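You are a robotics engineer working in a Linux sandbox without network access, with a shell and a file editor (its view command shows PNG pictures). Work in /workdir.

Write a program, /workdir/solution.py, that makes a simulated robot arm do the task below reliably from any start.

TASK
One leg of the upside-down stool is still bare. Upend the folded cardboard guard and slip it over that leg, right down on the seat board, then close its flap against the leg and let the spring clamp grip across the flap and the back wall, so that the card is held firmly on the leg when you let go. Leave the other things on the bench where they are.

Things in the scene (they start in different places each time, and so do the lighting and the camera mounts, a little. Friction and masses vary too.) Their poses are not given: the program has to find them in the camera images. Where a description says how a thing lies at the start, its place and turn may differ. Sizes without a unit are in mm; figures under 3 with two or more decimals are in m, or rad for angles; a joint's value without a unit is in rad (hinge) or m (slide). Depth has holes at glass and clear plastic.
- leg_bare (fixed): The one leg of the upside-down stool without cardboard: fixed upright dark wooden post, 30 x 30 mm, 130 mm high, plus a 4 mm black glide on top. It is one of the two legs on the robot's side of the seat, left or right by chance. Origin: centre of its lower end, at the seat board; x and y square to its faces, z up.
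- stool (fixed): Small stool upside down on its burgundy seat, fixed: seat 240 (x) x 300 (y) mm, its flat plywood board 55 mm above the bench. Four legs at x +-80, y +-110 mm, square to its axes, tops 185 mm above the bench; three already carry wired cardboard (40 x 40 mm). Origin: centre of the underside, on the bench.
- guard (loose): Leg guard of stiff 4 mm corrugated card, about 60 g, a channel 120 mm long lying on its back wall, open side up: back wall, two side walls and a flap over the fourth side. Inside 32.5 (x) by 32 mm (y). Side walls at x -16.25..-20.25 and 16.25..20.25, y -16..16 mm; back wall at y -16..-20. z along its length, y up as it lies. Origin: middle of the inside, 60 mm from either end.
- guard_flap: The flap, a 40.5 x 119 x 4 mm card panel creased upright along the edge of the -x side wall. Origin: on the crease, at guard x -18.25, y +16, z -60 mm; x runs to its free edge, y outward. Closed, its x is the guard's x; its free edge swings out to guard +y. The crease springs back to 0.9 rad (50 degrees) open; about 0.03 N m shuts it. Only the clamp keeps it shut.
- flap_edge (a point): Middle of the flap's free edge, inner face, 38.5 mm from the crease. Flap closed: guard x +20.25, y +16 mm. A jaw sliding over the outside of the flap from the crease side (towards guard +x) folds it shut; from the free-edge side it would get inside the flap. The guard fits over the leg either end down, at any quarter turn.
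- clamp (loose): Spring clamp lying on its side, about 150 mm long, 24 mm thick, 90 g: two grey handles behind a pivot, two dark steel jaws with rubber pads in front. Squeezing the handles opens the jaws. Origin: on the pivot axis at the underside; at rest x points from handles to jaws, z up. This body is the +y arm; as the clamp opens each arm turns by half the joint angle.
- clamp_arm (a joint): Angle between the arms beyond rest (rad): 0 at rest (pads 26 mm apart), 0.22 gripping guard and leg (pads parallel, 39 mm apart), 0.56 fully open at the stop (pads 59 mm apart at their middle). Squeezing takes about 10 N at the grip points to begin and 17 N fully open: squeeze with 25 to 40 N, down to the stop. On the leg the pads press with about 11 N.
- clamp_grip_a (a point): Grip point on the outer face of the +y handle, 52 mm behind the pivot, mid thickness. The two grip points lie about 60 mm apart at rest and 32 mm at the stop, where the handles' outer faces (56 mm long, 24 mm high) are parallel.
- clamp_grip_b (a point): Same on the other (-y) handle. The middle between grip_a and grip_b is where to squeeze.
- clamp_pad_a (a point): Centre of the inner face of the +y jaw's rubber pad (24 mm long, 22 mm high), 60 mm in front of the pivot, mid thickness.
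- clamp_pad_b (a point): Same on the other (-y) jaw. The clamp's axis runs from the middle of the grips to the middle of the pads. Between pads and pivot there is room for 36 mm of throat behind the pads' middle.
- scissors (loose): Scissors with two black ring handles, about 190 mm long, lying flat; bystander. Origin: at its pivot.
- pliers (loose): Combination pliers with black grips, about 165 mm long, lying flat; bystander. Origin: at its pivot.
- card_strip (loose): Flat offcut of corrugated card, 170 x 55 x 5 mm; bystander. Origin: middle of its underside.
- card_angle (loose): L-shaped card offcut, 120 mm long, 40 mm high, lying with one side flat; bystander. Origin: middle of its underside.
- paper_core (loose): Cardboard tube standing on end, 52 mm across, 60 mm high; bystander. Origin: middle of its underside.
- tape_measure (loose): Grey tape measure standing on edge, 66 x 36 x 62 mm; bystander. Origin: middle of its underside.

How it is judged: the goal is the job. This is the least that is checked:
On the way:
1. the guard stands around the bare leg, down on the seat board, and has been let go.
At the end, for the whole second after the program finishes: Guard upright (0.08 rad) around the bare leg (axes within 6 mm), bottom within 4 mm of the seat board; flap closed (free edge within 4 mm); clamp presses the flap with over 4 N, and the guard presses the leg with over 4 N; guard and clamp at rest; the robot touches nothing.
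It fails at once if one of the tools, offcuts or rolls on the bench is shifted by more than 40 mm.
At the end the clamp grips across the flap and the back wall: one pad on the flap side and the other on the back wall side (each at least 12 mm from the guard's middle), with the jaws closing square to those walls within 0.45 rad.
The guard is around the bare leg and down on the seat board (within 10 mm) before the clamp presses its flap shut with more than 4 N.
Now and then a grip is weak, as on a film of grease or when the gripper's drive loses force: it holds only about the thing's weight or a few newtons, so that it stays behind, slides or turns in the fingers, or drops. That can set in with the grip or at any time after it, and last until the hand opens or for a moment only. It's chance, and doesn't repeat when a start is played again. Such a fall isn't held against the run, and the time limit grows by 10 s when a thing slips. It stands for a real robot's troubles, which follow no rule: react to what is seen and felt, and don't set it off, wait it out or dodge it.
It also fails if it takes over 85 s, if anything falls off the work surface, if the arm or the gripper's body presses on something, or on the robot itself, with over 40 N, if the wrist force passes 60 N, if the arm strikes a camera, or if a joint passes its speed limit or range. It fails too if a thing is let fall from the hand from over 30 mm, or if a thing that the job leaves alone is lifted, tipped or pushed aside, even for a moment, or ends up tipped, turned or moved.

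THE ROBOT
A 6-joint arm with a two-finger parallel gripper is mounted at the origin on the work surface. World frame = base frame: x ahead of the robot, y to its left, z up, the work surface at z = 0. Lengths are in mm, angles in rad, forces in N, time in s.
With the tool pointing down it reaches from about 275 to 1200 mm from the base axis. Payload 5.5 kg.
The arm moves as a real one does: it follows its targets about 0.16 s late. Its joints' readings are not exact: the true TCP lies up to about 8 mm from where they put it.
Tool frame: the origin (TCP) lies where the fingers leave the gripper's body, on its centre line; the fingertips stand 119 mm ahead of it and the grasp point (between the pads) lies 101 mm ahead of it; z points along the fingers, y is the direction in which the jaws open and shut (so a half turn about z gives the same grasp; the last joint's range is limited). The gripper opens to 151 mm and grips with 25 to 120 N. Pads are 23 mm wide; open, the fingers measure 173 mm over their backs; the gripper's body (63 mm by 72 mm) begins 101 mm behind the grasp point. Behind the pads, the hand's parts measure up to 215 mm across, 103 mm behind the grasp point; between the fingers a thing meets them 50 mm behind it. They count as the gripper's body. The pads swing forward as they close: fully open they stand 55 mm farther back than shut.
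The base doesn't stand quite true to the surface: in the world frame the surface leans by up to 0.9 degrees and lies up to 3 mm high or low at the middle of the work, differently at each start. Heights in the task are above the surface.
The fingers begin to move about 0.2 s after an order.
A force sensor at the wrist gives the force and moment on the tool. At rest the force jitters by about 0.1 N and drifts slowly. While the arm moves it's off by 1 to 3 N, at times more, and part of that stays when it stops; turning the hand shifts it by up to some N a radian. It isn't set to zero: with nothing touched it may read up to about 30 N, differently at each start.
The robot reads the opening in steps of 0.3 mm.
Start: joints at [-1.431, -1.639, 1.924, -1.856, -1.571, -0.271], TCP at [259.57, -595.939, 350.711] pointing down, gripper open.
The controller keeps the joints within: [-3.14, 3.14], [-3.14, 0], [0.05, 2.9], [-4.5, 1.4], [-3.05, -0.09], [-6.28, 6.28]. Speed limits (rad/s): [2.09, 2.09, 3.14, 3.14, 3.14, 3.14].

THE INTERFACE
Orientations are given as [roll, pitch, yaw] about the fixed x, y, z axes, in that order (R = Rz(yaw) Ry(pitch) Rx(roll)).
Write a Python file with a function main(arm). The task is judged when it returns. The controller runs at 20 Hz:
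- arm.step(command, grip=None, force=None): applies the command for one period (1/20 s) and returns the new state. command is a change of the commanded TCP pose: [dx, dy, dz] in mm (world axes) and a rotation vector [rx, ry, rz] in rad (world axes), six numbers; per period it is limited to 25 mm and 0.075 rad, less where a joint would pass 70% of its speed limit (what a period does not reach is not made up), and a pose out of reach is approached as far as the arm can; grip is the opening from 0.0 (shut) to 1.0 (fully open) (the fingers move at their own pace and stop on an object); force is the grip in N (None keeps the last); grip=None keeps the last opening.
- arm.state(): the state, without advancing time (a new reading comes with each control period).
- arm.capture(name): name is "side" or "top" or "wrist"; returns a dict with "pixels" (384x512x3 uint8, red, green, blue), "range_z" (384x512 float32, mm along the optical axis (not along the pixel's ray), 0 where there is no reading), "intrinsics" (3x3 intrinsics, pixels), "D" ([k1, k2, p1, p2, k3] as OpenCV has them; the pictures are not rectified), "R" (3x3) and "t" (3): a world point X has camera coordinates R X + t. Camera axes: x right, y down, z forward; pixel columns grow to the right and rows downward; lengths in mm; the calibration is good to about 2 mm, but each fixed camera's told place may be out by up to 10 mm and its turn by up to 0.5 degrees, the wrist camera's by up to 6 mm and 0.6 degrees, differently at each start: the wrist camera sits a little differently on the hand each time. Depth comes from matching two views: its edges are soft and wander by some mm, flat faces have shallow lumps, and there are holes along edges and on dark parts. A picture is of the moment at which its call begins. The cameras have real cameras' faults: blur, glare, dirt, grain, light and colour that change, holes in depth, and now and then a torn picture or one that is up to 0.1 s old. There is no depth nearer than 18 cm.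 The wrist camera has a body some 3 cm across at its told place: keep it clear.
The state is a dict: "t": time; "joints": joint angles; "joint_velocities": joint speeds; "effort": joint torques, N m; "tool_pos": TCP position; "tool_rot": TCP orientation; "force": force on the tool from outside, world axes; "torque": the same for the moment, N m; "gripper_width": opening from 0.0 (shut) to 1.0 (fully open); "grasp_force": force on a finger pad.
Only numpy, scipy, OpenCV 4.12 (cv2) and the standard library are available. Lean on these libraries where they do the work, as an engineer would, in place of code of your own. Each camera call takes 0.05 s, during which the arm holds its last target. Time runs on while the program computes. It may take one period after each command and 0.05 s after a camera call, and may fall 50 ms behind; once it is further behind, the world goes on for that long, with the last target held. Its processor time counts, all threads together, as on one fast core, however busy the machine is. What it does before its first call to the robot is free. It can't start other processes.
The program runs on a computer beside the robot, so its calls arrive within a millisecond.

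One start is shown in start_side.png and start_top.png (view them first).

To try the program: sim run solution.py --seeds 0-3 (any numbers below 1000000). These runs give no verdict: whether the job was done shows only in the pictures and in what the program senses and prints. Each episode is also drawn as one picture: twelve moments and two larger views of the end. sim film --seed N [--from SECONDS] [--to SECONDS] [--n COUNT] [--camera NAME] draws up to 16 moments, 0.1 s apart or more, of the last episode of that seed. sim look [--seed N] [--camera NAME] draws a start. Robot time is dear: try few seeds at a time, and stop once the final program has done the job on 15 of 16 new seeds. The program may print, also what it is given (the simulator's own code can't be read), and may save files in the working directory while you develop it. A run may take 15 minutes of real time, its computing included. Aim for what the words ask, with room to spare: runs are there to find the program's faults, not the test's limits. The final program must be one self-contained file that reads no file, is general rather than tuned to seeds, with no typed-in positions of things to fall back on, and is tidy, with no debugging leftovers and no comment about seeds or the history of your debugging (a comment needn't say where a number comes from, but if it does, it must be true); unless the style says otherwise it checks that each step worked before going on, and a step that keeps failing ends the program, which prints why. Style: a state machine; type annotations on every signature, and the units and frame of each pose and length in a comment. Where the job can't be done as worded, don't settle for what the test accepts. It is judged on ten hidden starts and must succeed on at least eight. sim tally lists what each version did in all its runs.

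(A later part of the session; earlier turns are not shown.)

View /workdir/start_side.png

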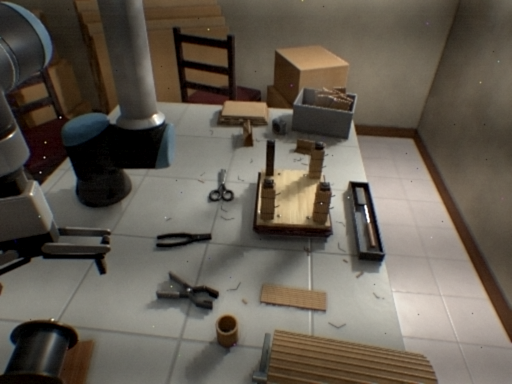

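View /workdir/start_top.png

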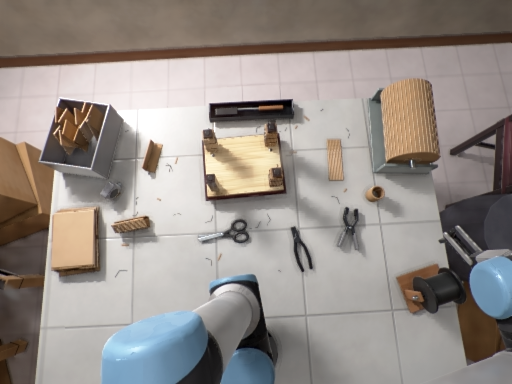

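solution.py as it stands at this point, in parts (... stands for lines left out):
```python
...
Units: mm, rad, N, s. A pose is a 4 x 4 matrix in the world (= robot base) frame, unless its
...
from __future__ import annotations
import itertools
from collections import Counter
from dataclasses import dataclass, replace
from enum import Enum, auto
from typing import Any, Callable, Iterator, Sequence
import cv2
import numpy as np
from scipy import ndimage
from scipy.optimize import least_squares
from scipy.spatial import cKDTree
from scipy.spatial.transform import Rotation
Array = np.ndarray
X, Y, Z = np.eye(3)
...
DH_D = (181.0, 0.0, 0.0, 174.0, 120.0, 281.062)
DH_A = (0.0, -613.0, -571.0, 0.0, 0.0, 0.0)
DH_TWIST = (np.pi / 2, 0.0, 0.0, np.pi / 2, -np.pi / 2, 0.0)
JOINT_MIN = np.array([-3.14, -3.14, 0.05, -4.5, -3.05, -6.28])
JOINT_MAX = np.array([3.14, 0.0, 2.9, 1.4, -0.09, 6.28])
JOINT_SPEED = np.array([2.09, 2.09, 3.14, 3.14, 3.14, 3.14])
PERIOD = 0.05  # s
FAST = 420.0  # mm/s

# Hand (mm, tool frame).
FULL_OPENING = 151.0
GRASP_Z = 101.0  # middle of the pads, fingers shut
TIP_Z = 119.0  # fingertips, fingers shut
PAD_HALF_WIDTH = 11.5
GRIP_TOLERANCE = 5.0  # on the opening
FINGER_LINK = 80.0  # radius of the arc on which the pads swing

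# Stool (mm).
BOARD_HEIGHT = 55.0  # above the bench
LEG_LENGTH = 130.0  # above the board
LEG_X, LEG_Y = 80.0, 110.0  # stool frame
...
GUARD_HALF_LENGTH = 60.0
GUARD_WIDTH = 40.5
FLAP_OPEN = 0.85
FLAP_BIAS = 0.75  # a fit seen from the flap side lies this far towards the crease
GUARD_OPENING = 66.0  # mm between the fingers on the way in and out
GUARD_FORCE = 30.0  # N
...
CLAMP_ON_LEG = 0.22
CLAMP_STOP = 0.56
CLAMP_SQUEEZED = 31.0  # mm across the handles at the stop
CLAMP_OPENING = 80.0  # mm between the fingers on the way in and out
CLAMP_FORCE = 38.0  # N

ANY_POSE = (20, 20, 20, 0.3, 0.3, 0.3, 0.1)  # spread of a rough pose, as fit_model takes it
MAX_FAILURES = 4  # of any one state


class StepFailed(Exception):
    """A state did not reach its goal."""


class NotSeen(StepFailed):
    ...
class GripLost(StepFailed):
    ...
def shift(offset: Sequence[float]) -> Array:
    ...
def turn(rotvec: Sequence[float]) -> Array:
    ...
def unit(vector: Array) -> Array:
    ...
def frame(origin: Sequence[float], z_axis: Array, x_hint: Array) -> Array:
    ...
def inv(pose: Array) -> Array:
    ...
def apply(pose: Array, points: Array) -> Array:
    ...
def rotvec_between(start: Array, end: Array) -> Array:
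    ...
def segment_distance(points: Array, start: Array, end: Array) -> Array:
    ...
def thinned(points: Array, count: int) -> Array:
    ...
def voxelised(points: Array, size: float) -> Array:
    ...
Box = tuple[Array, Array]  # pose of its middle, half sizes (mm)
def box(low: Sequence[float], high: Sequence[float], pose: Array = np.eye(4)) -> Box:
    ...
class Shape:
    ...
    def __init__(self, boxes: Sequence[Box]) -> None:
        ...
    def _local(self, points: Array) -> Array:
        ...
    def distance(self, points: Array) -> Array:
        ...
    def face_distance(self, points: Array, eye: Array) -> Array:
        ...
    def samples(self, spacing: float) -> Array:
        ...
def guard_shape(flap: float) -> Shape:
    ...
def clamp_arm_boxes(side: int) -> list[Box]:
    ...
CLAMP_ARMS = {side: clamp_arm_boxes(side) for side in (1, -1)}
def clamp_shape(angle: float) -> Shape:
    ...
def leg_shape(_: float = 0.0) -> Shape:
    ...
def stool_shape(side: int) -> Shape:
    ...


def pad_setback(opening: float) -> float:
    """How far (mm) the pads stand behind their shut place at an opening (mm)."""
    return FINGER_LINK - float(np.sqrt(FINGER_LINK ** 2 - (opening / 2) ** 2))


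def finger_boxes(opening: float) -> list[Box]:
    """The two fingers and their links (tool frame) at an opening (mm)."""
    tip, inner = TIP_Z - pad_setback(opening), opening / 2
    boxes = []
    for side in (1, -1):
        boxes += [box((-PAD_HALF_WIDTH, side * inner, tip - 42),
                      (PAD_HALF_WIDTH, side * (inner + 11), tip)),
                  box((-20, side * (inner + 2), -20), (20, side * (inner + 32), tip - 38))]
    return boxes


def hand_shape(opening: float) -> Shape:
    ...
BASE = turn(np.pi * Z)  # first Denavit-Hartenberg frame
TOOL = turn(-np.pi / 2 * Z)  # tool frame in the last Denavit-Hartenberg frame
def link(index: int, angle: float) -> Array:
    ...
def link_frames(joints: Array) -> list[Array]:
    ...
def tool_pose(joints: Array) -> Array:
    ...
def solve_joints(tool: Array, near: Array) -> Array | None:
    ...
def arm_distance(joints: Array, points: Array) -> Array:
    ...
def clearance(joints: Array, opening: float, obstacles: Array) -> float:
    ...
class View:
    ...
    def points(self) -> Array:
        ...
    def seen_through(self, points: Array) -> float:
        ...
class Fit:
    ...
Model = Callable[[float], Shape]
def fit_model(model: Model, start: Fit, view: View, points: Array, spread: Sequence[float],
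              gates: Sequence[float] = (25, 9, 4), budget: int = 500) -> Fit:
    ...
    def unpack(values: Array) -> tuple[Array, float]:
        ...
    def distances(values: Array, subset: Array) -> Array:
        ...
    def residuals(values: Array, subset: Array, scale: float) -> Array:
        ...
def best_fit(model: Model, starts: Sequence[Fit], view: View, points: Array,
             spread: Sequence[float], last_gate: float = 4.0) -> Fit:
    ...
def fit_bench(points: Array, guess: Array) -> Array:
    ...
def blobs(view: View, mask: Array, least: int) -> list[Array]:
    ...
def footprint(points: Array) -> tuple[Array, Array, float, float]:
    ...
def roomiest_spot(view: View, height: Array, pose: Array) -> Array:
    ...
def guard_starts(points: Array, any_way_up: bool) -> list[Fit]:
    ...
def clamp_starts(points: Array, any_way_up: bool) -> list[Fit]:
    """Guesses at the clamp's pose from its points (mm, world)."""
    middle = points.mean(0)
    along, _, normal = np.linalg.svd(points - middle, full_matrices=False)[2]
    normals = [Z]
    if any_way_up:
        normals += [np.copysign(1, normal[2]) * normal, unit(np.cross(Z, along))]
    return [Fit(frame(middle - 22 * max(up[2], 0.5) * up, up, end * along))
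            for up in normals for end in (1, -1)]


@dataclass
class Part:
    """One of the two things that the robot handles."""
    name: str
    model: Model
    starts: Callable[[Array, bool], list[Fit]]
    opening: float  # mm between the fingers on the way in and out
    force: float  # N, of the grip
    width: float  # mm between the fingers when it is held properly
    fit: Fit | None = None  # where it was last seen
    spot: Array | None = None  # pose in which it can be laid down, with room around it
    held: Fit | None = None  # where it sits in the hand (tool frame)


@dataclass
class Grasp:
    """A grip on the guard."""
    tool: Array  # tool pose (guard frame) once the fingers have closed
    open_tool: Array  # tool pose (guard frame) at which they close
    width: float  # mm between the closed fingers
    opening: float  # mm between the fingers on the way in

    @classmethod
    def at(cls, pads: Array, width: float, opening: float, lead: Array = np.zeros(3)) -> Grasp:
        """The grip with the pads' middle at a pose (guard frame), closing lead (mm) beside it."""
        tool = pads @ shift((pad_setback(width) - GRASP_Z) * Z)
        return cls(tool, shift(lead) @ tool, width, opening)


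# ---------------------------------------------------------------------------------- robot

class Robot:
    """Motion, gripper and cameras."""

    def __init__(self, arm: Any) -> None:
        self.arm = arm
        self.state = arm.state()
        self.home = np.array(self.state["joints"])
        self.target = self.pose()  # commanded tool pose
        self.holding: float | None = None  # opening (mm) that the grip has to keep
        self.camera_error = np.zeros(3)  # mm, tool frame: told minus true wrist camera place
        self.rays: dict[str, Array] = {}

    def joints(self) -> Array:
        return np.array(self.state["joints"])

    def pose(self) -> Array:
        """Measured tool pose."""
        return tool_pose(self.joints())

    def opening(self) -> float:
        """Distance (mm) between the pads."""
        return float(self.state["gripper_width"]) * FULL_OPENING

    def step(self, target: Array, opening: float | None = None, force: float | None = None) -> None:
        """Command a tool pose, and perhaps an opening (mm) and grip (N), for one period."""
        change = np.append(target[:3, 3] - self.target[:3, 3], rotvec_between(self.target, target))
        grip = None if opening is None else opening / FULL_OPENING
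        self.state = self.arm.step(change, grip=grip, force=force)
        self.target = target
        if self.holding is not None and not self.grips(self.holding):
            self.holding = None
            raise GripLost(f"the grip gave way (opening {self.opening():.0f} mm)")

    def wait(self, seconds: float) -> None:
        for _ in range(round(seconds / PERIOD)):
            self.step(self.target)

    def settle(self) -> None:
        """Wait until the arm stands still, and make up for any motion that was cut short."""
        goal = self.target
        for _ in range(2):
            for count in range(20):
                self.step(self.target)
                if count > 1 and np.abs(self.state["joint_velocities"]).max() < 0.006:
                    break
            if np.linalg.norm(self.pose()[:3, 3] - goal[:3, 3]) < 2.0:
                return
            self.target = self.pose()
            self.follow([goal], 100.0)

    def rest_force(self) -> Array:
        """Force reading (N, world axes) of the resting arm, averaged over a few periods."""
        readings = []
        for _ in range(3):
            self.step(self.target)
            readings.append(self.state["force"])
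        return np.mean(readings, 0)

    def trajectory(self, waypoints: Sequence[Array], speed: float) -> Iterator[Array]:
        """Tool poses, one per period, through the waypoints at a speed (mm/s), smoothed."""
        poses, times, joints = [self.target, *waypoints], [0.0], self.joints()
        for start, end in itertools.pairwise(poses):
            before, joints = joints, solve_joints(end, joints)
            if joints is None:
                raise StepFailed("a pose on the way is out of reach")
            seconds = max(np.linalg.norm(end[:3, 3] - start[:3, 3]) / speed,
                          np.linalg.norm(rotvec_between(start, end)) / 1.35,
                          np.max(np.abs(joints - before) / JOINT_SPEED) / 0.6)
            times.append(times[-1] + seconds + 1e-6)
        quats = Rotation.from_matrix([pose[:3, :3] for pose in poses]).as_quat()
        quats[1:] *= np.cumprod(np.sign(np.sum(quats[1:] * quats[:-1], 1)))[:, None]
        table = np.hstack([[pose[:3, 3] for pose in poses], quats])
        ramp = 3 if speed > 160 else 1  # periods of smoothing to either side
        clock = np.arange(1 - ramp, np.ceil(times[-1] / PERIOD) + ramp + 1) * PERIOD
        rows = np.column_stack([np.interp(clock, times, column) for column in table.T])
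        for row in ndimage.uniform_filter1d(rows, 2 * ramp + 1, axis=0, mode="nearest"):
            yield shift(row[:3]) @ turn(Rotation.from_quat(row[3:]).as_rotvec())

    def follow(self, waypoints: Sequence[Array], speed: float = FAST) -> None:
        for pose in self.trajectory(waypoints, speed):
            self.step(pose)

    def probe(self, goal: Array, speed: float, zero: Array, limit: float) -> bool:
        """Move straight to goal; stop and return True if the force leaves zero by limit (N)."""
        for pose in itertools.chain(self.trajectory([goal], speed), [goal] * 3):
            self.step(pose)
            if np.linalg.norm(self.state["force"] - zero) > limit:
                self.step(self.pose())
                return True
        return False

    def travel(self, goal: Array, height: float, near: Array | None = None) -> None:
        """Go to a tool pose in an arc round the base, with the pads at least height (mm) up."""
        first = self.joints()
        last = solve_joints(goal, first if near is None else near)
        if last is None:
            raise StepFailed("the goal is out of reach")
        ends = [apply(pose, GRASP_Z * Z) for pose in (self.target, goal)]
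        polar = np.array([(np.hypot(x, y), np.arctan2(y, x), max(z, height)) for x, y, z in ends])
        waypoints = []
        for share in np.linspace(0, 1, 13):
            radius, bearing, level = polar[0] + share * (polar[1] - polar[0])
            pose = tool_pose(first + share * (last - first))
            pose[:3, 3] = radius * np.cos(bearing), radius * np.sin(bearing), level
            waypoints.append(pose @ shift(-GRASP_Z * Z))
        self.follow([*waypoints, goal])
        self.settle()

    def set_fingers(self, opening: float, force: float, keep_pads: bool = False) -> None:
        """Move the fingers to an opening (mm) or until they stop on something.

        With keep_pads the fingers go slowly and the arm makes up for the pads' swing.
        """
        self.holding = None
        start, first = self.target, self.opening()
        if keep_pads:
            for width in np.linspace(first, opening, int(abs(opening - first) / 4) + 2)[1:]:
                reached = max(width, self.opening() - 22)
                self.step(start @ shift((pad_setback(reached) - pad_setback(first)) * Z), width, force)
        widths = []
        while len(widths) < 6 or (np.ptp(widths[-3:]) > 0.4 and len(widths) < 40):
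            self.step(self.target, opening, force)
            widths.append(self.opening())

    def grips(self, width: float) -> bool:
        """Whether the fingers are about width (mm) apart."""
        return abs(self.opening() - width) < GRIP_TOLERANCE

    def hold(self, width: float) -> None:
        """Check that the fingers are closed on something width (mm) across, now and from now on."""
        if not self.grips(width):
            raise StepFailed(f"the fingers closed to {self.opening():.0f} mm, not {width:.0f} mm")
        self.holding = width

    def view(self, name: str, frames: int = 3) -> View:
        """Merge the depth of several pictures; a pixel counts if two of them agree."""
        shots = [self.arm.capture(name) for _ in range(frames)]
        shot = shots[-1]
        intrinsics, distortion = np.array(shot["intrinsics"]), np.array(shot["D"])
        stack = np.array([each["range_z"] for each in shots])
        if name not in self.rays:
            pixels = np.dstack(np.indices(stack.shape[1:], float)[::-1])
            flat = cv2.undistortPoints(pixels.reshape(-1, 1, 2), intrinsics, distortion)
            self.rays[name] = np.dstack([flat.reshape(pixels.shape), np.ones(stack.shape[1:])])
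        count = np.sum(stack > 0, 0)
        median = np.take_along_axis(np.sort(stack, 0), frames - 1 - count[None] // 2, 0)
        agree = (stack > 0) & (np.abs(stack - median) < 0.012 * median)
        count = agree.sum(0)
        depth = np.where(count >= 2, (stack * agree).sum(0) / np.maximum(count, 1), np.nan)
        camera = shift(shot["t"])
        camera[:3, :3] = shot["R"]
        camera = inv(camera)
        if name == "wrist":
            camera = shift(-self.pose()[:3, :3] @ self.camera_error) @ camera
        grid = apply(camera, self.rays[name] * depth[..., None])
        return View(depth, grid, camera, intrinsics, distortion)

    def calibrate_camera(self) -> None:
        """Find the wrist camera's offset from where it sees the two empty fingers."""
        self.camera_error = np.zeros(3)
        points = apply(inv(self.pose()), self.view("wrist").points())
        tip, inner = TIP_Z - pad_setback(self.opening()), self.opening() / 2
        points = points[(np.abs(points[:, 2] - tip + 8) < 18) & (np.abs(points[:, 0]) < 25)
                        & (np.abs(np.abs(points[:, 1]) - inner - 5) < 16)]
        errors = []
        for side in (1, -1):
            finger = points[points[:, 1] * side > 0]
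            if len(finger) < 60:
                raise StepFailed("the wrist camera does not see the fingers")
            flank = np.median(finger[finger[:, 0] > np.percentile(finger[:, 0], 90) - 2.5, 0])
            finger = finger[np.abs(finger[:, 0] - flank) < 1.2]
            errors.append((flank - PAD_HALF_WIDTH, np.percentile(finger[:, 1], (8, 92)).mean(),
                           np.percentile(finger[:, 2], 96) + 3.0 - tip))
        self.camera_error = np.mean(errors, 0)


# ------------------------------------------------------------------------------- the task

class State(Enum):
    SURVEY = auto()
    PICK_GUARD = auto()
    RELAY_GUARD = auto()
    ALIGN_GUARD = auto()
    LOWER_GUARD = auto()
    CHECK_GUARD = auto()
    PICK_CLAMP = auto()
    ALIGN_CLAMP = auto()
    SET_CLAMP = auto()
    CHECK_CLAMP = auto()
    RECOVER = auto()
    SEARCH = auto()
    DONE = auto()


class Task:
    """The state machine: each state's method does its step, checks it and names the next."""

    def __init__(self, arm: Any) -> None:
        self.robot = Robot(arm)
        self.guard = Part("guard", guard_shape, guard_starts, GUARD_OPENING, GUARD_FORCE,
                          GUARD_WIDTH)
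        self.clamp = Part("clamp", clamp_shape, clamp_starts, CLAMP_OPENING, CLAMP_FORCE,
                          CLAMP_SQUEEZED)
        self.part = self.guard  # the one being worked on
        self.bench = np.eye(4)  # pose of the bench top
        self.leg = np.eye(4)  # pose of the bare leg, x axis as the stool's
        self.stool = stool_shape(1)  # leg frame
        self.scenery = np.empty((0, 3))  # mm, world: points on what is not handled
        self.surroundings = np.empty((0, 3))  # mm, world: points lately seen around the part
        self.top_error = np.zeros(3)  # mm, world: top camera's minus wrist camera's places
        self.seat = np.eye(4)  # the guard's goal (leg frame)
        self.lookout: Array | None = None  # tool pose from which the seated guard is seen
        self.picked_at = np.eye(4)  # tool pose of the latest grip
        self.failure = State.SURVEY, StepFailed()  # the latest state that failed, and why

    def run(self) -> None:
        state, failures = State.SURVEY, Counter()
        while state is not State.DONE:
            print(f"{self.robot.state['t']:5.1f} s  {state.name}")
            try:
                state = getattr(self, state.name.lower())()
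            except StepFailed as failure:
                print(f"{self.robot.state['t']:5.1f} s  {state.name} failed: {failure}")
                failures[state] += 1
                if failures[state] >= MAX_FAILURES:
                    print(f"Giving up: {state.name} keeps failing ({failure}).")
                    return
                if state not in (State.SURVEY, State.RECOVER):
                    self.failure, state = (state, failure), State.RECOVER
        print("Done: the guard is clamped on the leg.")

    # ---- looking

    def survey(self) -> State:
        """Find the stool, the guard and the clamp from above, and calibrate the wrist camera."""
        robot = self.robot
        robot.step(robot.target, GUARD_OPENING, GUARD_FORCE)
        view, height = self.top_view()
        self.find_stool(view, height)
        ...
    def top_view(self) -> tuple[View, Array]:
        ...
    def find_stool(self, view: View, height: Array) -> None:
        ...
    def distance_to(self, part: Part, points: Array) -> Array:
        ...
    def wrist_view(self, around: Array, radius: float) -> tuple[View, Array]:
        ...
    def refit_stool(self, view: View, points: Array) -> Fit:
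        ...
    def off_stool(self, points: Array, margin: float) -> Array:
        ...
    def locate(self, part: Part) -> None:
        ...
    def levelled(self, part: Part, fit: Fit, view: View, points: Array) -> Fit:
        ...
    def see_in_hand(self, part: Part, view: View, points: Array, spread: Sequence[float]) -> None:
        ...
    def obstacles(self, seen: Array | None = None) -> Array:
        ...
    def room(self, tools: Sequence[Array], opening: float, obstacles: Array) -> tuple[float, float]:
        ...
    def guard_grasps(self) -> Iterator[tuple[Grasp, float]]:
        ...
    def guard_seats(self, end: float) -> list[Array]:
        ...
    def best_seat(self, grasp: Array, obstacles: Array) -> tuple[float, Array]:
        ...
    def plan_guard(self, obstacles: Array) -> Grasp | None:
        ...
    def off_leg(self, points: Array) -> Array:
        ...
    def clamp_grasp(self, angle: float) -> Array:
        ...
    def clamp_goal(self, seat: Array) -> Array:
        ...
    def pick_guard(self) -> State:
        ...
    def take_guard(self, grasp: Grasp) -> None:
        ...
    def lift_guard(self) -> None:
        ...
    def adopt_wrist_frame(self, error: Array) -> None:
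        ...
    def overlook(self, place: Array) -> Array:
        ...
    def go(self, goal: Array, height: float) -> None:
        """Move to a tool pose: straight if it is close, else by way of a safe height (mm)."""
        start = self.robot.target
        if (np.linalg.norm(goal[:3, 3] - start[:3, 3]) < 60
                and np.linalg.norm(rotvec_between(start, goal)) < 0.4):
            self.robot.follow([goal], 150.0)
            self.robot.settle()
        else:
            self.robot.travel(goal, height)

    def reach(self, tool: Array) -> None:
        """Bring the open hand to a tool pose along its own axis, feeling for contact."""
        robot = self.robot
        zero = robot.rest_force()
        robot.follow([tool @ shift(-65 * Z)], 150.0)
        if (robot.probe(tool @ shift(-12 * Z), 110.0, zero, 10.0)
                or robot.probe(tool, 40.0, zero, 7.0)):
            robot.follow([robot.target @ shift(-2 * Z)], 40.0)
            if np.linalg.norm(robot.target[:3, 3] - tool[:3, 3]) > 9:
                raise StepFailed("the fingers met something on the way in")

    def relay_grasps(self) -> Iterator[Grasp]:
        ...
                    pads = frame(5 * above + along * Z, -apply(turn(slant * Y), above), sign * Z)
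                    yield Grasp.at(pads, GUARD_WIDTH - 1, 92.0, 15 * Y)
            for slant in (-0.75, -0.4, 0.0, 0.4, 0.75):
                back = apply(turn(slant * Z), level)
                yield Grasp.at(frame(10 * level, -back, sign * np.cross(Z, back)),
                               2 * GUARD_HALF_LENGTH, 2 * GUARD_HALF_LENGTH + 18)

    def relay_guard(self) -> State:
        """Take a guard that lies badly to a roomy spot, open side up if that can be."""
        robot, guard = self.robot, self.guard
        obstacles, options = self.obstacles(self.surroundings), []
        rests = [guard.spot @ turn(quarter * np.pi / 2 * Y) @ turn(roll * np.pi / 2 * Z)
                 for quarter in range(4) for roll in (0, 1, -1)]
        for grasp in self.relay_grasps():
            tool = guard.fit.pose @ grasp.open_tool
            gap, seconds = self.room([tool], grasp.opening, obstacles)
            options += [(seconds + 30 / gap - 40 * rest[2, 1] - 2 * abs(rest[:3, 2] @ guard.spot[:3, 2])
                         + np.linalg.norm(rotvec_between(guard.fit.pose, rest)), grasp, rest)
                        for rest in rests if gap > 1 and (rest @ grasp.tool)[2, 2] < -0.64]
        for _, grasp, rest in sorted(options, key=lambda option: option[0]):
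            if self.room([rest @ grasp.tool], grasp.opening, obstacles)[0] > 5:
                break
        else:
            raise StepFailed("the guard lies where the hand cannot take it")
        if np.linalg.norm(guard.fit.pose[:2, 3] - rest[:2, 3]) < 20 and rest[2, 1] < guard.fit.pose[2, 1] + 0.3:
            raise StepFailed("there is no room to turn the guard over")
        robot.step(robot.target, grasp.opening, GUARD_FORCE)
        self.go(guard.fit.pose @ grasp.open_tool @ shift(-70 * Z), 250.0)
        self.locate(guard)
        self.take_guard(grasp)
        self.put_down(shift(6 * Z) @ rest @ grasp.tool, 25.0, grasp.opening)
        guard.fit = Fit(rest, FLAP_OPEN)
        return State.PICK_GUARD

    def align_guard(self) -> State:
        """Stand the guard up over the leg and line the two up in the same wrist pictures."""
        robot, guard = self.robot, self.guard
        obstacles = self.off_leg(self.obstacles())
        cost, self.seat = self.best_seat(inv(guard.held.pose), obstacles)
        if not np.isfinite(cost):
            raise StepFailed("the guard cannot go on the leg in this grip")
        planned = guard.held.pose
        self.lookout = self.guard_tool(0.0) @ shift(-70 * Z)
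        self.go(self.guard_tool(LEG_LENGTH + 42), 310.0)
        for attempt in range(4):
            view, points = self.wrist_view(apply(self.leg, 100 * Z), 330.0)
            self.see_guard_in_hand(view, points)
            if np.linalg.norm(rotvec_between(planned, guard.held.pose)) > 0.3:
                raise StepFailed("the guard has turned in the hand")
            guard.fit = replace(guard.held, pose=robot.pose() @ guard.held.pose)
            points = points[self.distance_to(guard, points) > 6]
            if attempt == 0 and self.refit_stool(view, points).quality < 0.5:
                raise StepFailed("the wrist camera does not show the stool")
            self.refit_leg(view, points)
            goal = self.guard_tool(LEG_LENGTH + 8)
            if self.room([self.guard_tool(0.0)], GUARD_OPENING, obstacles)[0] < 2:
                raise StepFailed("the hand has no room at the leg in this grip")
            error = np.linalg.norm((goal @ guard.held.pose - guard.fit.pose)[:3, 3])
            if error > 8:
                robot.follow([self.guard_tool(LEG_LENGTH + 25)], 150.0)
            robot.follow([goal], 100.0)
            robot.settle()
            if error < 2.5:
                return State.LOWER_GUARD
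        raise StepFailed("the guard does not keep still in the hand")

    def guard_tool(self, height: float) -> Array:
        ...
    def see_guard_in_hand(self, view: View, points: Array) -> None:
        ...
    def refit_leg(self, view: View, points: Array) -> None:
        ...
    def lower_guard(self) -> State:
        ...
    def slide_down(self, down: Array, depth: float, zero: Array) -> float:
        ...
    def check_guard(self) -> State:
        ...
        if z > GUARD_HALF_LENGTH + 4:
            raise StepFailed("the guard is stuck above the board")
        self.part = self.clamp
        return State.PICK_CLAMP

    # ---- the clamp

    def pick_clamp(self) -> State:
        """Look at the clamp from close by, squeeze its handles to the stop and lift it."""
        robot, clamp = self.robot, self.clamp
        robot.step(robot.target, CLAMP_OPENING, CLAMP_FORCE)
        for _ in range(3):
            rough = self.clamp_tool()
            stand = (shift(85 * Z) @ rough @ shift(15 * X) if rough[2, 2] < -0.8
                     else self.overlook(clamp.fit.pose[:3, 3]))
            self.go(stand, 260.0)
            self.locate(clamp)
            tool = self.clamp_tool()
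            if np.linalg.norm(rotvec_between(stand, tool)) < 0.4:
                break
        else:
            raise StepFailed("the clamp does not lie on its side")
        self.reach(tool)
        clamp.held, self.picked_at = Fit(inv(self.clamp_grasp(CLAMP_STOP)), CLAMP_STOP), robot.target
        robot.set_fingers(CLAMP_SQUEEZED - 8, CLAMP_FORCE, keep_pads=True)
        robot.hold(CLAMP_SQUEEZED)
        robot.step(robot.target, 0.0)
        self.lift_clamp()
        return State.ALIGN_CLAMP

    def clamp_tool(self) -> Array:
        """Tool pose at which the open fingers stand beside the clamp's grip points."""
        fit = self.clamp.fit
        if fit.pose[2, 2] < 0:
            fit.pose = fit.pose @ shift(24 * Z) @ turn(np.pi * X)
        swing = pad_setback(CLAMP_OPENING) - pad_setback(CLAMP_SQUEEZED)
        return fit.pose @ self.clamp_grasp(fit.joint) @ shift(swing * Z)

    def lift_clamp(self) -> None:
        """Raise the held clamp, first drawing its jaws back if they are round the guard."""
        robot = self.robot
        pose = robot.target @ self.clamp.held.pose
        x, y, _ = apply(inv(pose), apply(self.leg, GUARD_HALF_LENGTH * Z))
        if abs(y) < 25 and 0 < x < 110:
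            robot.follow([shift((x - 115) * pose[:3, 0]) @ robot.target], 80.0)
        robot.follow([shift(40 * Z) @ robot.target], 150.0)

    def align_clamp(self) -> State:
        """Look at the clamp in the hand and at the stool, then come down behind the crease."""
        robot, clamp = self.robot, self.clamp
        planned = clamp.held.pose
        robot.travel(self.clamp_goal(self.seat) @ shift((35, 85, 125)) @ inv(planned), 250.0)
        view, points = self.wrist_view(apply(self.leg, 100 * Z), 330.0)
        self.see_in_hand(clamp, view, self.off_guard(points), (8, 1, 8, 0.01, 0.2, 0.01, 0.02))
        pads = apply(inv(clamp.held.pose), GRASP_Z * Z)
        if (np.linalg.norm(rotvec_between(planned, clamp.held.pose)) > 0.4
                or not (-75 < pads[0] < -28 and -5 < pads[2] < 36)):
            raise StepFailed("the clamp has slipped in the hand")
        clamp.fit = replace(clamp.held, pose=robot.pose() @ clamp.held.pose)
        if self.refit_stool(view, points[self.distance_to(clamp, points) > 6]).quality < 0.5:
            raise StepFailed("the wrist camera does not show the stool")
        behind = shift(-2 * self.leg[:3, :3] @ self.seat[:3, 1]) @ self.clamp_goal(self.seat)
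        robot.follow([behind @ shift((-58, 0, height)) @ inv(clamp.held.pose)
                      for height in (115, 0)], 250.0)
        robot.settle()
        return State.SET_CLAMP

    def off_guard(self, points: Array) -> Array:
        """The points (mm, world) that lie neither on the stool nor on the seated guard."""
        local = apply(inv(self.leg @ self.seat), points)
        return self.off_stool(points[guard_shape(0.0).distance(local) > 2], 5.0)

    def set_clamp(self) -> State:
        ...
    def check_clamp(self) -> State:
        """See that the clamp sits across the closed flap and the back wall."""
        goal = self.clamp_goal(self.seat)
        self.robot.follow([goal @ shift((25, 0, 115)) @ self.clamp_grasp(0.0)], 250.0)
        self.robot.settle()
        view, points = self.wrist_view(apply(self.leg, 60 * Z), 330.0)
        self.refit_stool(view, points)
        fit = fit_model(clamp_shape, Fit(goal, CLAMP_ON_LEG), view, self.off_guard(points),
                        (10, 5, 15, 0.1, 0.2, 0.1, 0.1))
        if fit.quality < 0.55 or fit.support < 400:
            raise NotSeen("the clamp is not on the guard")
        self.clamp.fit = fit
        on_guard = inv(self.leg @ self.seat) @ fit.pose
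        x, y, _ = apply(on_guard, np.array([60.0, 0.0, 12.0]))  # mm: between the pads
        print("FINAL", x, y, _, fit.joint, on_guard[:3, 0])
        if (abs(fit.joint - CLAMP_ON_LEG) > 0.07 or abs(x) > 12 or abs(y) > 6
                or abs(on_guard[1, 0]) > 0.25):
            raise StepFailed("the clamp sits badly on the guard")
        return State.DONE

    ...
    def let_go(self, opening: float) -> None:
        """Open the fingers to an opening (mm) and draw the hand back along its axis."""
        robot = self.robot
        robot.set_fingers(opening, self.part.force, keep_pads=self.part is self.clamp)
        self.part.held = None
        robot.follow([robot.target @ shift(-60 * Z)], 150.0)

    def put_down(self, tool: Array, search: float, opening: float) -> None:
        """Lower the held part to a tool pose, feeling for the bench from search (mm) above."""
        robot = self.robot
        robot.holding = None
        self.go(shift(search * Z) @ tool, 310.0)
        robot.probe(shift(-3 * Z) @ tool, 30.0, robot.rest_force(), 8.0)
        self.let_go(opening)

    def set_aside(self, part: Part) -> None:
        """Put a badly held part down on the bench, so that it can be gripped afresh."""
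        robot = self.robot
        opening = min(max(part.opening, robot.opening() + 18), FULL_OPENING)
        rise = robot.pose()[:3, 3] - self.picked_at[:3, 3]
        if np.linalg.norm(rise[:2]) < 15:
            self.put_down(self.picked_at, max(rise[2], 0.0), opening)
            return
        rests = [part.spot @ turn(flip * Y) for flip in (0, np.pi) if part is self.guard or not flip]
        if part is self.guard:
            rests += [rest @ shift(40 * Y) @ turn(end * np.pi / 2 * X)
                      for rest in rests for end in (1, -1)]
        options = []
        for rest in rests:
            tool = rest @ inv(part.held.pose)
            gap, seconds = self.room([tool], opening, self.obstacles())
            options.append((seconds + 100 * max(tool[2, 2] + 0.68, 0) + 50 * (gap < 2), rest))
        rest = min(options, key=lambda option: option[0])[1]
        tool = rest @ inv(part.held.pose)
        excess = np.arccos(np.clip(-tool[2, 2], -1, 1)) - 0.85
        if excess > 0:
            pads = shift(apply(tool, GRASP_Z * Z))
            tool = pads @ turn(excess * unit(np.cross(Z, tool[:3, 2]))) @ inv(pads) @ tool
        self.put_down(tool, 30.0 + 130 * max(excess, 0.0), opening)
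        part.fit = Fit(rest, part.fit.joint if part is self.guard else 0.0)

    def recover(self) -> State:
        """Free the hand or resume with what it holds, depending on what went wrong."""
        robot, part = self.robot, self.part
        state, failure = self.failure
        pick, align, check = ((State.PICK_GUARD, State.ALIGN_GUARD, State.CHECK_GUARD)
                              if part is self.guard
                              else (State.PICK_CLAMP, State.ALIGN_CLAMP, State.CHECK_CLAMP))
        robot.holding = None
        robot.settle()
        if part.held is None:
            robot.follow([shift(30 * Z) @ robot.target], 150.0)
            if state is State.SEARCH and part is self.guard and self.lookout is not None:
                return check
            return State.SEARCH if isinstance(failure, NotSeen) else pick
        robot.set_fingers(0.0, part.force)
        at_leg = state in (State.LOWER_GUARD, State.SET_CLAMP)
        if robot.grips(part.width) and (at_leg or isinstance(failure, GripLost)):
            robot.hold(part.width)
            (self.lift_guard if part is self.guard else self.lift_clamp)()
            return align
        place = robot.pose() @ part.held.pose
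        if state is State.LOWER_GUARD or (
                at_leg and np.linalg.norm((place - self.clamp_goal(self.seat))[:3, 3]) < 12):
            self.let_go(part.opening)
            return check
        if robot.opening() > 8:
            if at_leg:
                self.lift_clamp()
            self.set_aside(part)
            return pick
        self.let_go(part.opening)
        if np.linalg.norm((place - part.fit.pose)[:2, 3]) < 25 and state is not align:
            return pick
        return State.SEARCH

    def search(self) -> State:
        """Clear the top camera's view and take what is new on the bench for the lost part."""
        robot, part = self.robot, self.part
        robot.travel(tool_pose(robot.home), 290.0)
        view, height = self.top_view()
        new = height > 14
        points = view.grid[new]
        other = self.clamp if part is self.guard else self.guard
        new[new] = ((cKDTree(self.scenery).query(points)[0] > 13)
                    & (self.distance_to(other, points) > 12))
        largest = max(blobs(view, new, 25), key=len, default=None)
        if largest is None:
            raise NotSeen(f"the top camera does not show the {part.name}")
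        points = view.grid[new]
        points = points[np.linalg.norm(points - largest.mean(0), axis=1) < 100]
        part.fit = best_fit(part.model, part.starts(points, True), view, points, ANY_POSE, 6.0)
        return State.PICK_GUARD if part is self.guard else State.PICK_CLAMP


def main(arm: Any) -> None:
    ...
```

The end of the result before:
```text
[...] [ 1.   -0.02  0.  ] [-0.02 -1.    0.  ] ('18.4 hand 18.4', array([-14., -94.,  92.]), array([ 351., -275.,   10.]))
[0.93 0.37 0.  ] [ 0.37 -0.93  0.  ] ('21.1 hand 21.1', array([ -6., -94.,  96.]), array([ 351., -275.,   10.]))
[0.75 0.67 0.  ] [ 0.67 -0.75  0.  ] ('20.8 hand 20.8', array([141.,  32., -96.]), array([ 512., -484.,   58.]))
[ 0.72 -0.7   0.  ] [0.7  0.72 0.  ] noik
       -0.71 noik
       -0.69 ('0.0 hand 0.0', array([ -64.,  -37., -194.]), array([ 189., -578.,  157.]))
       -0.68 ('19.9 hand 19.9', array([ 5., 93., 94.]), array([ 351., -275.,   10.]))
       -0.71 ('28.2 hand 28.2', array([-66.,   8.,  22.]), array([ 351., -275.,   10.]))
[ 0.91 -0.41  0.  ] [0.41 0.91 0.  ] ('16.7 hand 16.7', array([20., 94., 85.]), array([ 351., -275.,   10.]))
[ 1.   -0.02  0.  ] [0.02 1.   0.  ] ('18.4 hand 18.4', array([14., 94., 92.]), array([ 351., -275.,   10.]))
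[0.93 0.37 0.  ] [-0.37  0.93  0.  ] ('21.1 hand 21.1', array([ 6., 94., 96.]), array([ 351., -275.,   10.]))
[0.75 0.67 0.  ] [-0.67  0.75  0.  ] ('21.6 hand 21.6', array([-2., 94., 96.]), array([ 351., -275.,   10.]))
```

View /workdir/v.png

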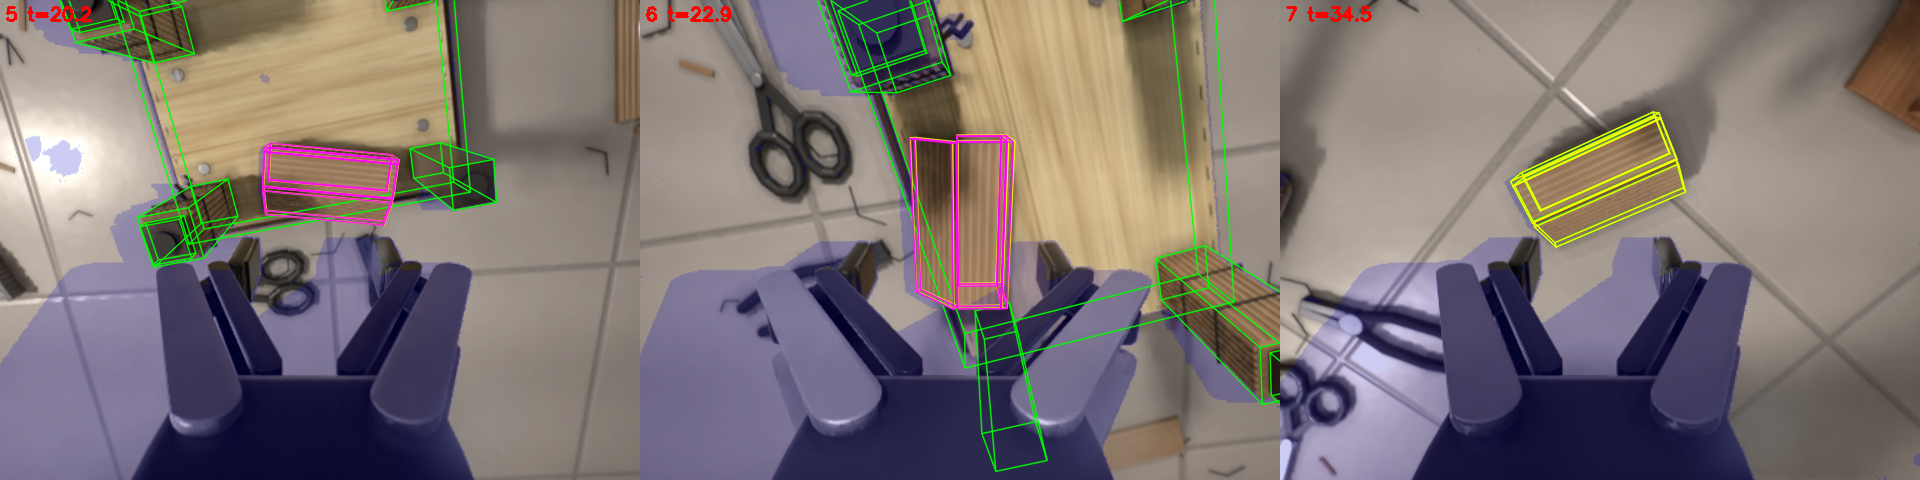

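```bash
cd /workdir; python3 - <<'E'
s=open('solution.py').read()
def rep(a,b):
    global s
    assert a in s,a
    s=s.replace(a,b)
def between(a,b,new):
    global s
    i=s.index(a); j=s.index(b,i); s=s[:i]+new+s[j:]
rep("96) + 3.0 - tip))","96) + TIP_UNSEEN - tip))")
rep("PAD_HALF_WIDTH = 11.5\n","TIP_UNSEEN = 5.5  # the tips reach this far beyond the bulk of their depth points\nPAD_HALF_WIDTH = 11.5\n")
rep("MAX_FAILURES = 4  # of any one state\n","MAX_TRIES = 5  # of any one state\n")
between("    def run(self)","    # ---- looking",'''    def run(self) -> None:
        state, tries = State.SURVEY, Counter()
        while state is not State.DONE:
            tries[state] += 1
            if tries[state] > (3 if state is State.RECOVER else 1) * MAX_TRIES:
                print(f"Giving up: {state.name} keeps coming round. "
                      f"Last failure, in {self.failure[0].name}: {self.failure[1]}")
                return
            print(f"{self.robot.state['t']:5.1f} s  {state.name}")
            try:
                state = getattr(self, state.name.lower())()
            except StepFailed as failure:
                print(f"{self.robot.state['t']:5.1f} s  {state.name} failed: {failure}")
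                if state is not State.RECOVER:
                    self.failure = state, failure
                state = State.SURVEY if state is State.SURVEY else State.RECOVER
        print("Done: the guard is clamped on the leg.")

''')
rep("self.failure = State.SURVEY, StepFailed()  #",'self.failure = State.SURVEY, StepFailed("none")  #')
between("        if (robot.probe(tool @ shift(-12","            robot.follow([robot.target @ shift(-2",'''        if any(robot.probe(tool @ shift(-short * Z), speed, zero, limit)
               for short, speed, limit in ((18, 100.0, 9.0), (4, 45.0, 7.0), (0, 15.0, 6.0))):
''')
rep('''            options += [(seconds + 30 / gap - 40 * rest[2, 1] - 2 * abs(rest[:3, 2] @ guard.spot[:3, 2])
                         + np.linalg.norm(rotvec_between(guard.fit.pose, rest)), grasp, rest)
                        for rest in rests if gap > 1 and (rest @ grasp.tool)[2, 2] < -0.64]
''','''            options += [(seconds + 30 / gap + self.rest_cost(rest), grasp, rest)
                        for rest in rests if gap > 1 and (rest @ grasp.tool)[2, 2] < -0.64]
''')
between("        if np.linalg.norm(guard.fit.pose[:2, 3] - rest","        robot.step(robot.target, grasp.opening","")
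rep('''    def relay_guard(self)''','''    def rest_cost(self, rest: Array) -> float:
        """Penalty (s) for laying the guard in a pose: best open side up, else flap outward."""
        outward = unit(rest[:3, 3] * (1, 1, 0))
        return (-40 * rest[2, 1] - 8 * rest[:3, 1] @ outward + 3 * abs(rest[:3, 2] @ outward)
                + np.linalg.norm(rotvec_between(self.guard.fit.pose, rest)))

    def relay_guard(self)''')
between("    def pick_clamp","    def lift_clamp",'''    def pick_clamp(self) -> State:
        """Look at the clamp from close by, squeeze its handles to the stop and lift it."""
        robot, clamp = self.robot, self.clamp
        robot.step(robot.target, CLAMP_OPENING, CLAMP_FORCE)
        for _ in range(3):
            stand = self.clamp_face_up() @ shift((15, 0, 80)) @ self.clamp_grasp(0.0)
            if stand[2, 2] > -0.8 or self.room([stand], CLAMP_OPENING, self.obstacles())[0] < 20:
                stand = self.overlook(clamp.fit.pose[:3, 3])
            self.go(stand, 260.0)
            self.locate(clamp)
            tool = self.clamp_face_up() @ self.clamp_grasp(0.0)
            if np.linalg.norm(rotvec_between(stand, tool)) < 0.3:
                break
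        variant = self.clamp_variant(self.obstacles(self.surroundings))
        tool = clamp.fit.pose @ self.clamp_grasp(clamp.fit.joint) @ variant @ CLAMP_SWING
        if np.linalg.norm(rotvec_between(stand, tool)) > 0.3:
            self.go(tool @ shift(-80 * Z), 260.0)
        self.reach(tool)
        clamp.held = Fit(inv(self.clamp_grasp(CLAMP_STOP) @ variant), CLAMP_STOP)
        self.picked_at = robot.target
        robot.set_fingers(CLAMP_SQUEEZED - 8, CLAMP_FORCE, keep_pads=True)
        robot.hold(CLAMP_SQUEEZED)
        robot.step(robot.target, 0.0)
        self.lift_clamp()
        return State.ALIGN_CLAMP

    def clamp_face_up(self) -> Array:
        """The clamp's pose, with its z axis made to point up: both its sides are alike."""
        fit = self.clamp.fit
        if fit.pose[2, 2] < 0:
            fit.pose = fit.pose @ shift(24 * Z) @ turn(np.pi * X)
        return fit.pose

    def clamp_variant(self, obstacles: Array) -> Array:
        """The least change (tool frame) to the usual grip on the clamp that leaves room."""
        usual = self.clamp.fit.pose @ self.clamp_grasp(self.clamp.fit.joint)
        pads = shift(GRASP_Z * Z)
        for slant, along, higher in itertools.product((0, 0.45, -0.45), (0, 10, -10), (0, 7)):
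            variant = (shift((along, 0, -higher - 7 * abs(slant)))
                       @ pads @ turn(slant * Y) @ inv(pads))
            tool = usual @ variant @ CLAMP_SWING
            if tool[2, 2] < -0.6 and self.room([tool], CLAMP_OPENING, obstacles)[0] > 1:
                return variant
        raise StepFailed("the clamp lies where the hand cannot take it")

''')
rep('''def finger_boxes(''','''# How far (tool frame) the hand goes deeper while its fingers are open beside the clamp.
CLAMP_SWING = shift((pad_setback(CLAMP_OPENING) - pad_setback(CLAMP_SQUEEZED)) * Z)


def finger_boxes(''')
between("        planned = clamp.held.pose\n","        if self.refit_stool(view, points[self",'''        robot.travel(self.clamp_goal(self.seat) @ shift((35, 85, 125)) @ inv(clamp.held.pose), 250.0)
        view, points = self.wrist_view(apply(self.leg, 100 * Z), 330.0)
        self.see_clamp_in_hand(view, points, 0.4)
''')
rep('''    def off_guard(self''','''    def see_clamp_in_hand(self, view: View, points: Array, most_turn: float) -> None:
        """Refit the held clamp; it must be open, held by its handles and little turned (rad)."""
        clamp = self.clamp
        before = clamp.held.pose
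        self.see_in_hand(clamp, view, self.off_guard(points), (8, 1, 8, 0.01, 0.2, 0.01, 0.02))
        clamp.fit = replace(clamp.held, pose=self.robot.pose() @ clamp.held.pose)
        x, _, z = apply(inv(clamp.held.pose), GRASP_Z * Z)
        if (np.linalg.norm(rotvec_between(before, clamp.held.pose)) > most_turn
                or clamp.held.joint < CLAMP_STOP - 0.08 or not (-78 < x < -28 and -5 < z < 42)):
            raise StepFailed("the clamp has slipped in the hand")

    def off_guard(self''')
rep('''        robot.settle()
        return State.SET_CLAMP
''','''        robot.settle()
        self.see_clamp_in_hand(*self.wrist_view(robot.pose()[:3, 3], 200.0), 0.15)
        return State.SET_CLAMP
''')
between("    def put_down","    def search",'''    def put_down(self, tool: Array, search: float, opening: float) -> None:
        """Lower the held part to a tool pose, feeling for the bench from search (mm) above."""
        robot = self.robot
        robot.holding = None
        self.go(shift(search * Z) @ tool, 310.0)
        zero = robot.rest_force()
        if search < 10 or not robot.probe(shift(10 * Z) @ tool, 20.0, zero, 6.0):
            robot.probe(tool, 10.0, zero, 6.0)
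        self.let_go(opening)

    def set_aside(self, part: Part) -> None:
        """Put a badly held part down, so that it can be gripped afresh.

        It may swing down from the fingers, so the bench is felt for from its full length up.
        """
        robot = self.robot
        opening = min(max(part.opening, robot.opening() + 18), FULL_OPENING)
        rise = robot.pose()[:3, 3] - self.picked_at[:3, 3]
        if np.linalg.norm(rise) < 100:
            self.put_down(self.picked_at, max(rise[2], 0.0), opening)
            return
        rests = [part.spot]
        if part is self.guard:  # standing on either end, at any quarter turn
            rests = [part.spot @ turn(quarter * np.pi / 2 * Y) @ shift(40 * Y) @ turn(end * X)
                     for quarter in range(4) for end in (np.pi / 2, -np.pi / 2)]
        options = []
        for rest in rests:
            tool = rest @ inv(part.held.pose)
            excess = max(np.arccos(np.clip(-tool[2, 2], -1, 1)) - MOST_TILT, 0.0)
            if excess > 0:
                pads = shift(apply(tool, GRASP_Z * Z))
                tool = pads @ turn(excess * unit(np.cross(Z, tool[:3, 2]))) @ inv(pads) @ tool
            gap, seconds = self.room([tool], opening, self.obstacles())
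            options.append((seconds + 30 * excess + 50 * (gap < 2), rest, tool))
        _, rest, tool = min(options, key=lambda option: option[0])
        pads_height = apply(inv(self.bench) @ tool, GRASP_Z * Z)[2]
        self.put_down(shift(-3 * Z) @ tool, max(135.0 - pads_height, 25.0), opening)
        part.fit = Fit(rest, FLAP_OPEN if part is self.guard else 0.0)

    def recover(self) -> State:
        """Free the hand or resume with what it holds, depending on what went wrong."""
        robot, part = self.robot, self.part
        state, failure = self.failure
        pick, align, check = ((State.PICK_GUARD, State.ALIGN_GUARD, State.CHECK_GUARD)
                              if part is self.guard
                              else (State.PICK_CLAMP, State.ALIGN_CLAMP, State.CHECK_CLAMP))
        robot.holding = None
        robot.settle()
        if part.held is None:
            robot.follow([robot.target @ shift(-30 * Z)], 150.0)
            if state is State.SEARCH and part is self.guard and self.lookout is not None:
                return check  # from above, a guard on the leg hardly differs from the leg
            return State.SEARCH if isinstance(failure, NotSeen) else pick
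        robot.set_fingers(0.0, part.force)
        at_leg = state in (State.LOWER_GUARD, State.SET_CLAMP)
        lift = self.lift_guard if part is self.guard else self.lift_clamp
        if (robot.grips(part.width) and state is not State.RELAY_GUARD
                and (at_leg or isinstance(failure, GripLost))):
            robot.hold(part.width)
            lift()
            return align
        short = (robot.pose() @ part.held.pose - self.clamp_goal(self.seat))[:3, 3]
        if at_leg and (part is self.guard or np.linalg.norm(short) < 12):
            self.let_go(part.opening)
            return check
        if robot.opening() > 2:
            if at_leg:
                lift()
            self.set_aside(part)
            return pick
        left_behind = np.linalg.norm((robot.pose() - self.picked_at)[:3, 3]) < 130
        self.let_go(part.opening)
        return pick if left_behind else State.SEARCH

''')
rep("(rest @ grasp.tool)[2, 2] < -0.64]","(rest @ grasp.tool)[2, 2] < -np.cos(MOST_TILT)]")
rep("FAST = 420.0  # mm/s\n","FAST = 420.0  # mm/s\nMOST_TILT = 0.88  # rad: of the hand from straight down, when it lays something on the bench\n")
rep('''        goal = self.clamp_goal(self.seat)
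        self.robot.follow''','''        goal = self.clamp_goal(self.seat)
        self.robot.follow''')
open('solution.py','w').write(s)
E
cat > kin.py <<'E'
exec(open('off.py').read().split('for f in')[0])
import copy
rng=np.random.default_rng(0); CAM=np.array([650,-935,760.])
class Kin:
    def __init__(s,r,T): s.r=r; s.T=T; s.q=r.home.copy(); s.n=0; s.reset()
    def reset(s): s.m=[1e9,1e9,1e9,0]
    def step(s,c,grip=None,force=None):
        t=S.turn(c[3:])@s.r.target; t[:3,3]=s.r.target[:3,3]+c[:3]; q=S.solve_joints(t,s.q)
        if q is None: raise S.StepFailed('noik step')
        s.m[3]=max(s.m[3],(abs(q-s.q)/S.JOINT_SPEED*20/.7).max(),np.linalg.norm(c[:3])/25,np.linalg.norm(c[3:])/.075); s.q=q; s.n+=1
        if s.n%3==0:
            h=S.apply(t,np.array([(0,0,100),(0,0,0),(0,0,-140),(90,0,-105)],float))
            s.m[0]=min(s.m[0],S.arm_distance(q,h).min()-60)
            s.m[1]=min(s.m[1],S.hand_shape(66).distance(S.apply(S.inv(t),s.ob)).min(),S.arm_distance(q,s.ob).min())
            s.m[2]=min(s.m[2],min(np.linalg.norm(f[:3,3]-CAM) for f in S.link_frames(q)))
        return dict(s.r.state,joints=q,joint_velocities=np.zeros(6))
for f in sorted(glob.glob('d/top_*')):
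    T0=S.Task(Fake(pickle.load(open(f,'rb')))); T0.survey(); T0.robot.arm=None
    for k in range(4):
        T=copy.deepcopy(T0); r=T.robot; K=r.arm=Kin(r,T)
        if k:
            p=T.guard.fit.pose; sg=np.sign(p[1,3]); T.guard.fit.pose=S.frame((rng.uniform(410,545),sg*rng.uniform(295,435),p[2,3]),S.turn(rng.uniform(-.62,.62)*S.Z)[:3,:3]@-S.Y,S.X)
        K.ob=T.obstacles(); K.ob=K.ob[K.ob[:,2]>70]
        try:
            g=T.plan_guard(T.obstacles())
            if g is None: print(f,k,'NOPLAN',T.guard.fit.pose[:2,3],T.guard.fit.pose[:2,0]); continue
            t=T.guard.fit.pose@g.tool; T.go(t@S.shift(-90*S.Z),270); r.follow([t],150); T.guard.held=S.Fit(S.inv(g.tool),.8); T.lift_guard()
            c,T.seat=T.best_seat(g.tool,T.off_leg(T.obstacles())); T.go(T.guard_tool(172),310); m=K.m[1]; r.follow([T.guard_tool(0),T.guard_tool(0)@S.shift(-70*S.Z)],100); K.m[1]=m
            K.ob=T.off_leg(K.ob)
            T.go(T.clamp.fit.pose@S.shift((15,0,80))@T.clamp_grasp(0),260); r.follow([T.clamp.fit.pose@T.clamp_grasp(0)])
            r.travel(T.clamp_goal(T.seat)@S.shift((35,85,125))@T.clamp_grasp(.56),250); r.follow([T.clamp_goal(T.seat)@S.shift((-58,0,h))@T.clamp_grasp(.56) for h in (115,0)])
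            if K.m[0]<12 or K.m[1]<15 or K.m[2]<250 or K.m[3]>1: print(f,k,np.array(K.m),K.n/20,g.tool[:3,2],T.seat[:2,1].round())
        except S.StepFailed as e: print(f,k,'FAIL',e)
E
time OMP_NUM_THREADS=1 python3 kin.py
```

```text
d/top_00.pkl 1 [ 52.67   8.22 461.07   0.9 ] 16.75 [ 0.   -0.7   0.71] [-1.  0.]
d/top_02.pkl 3 [  9.9   24.04 493.79   0.9 ] 20.0 [ 0.   -0.7   0.71] [-1.  0.]
d/top_03.pkl 1 [  9.72  44.15 469.98   0.9 ] 20.0 [ 0.   -0.7   0.71] [-1.  0.]
d/top_04.pkl 0 [117.7   12.87 306.5    0.9 ] 16.7 [ 0.   -0.7  -0.71] [-1.  0.]
d/top_08.pkl 3 [ 41.76   9.86 495.58   0.9 ] 15.5 [ 0.   -0.79 -0.61] [0. 1.]
d/top_09.pkl 1 FAIL a pose on the way is out of reach
d/top_09.pkl 2 FAIL a pose on the way is out of reach
d/top_09.pkl 3 [  7.    46.58 481.54   0.9 ] 20.25 [ 0.   -0.7   0.71] [-1.  0.]
d/top_10.pkl 3 [ 47.66  13.99 281.3    0.9 ] 18.45 [ 0.   -0.7  -0.71] [-1.  0.]
d/top_11.pkl 0 [ 99.85  13.58 513.99   0.9 ] 15.65 [ 0.   -0.7  -0.71] [-1.  0.]
d/top_11.pkl 3 [  7.36  49.2  490.73   0.9 ] 19.25 [ 0.   -0.7   0.71] [-1.  0.]
d/top_12.pkl 3 [  7.78  24.04 487.89   0.9 ] 19.6 [ 0.   -0.7   0.71] [-1.  0.]
d/top_15.pkl 2 [ 98.81   5.36 502.9    0.9 ] 16.0 [ 0.   -0.7  -0.71] [-1.  0.]
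d/top_16.pkl 2 [  7.    63.29 483.52   0.9 ] 16.6 [ 0.   -0.7   0.71] [ 0. -1.]
d/top_17.pkl 2 [  7.99  47.75 488.56   0.9 ] 20.45 [ 0.   -0.7   0.71] [-1.  0.]
d/top_18.pkl 2 [  7.    49.34 491.72   0.9 ] 20.05 [ 0.   -0.7   0.71] [-1.  0.]

real	1m16.925s
user	1m11.106s
sys	0m5.368s
```

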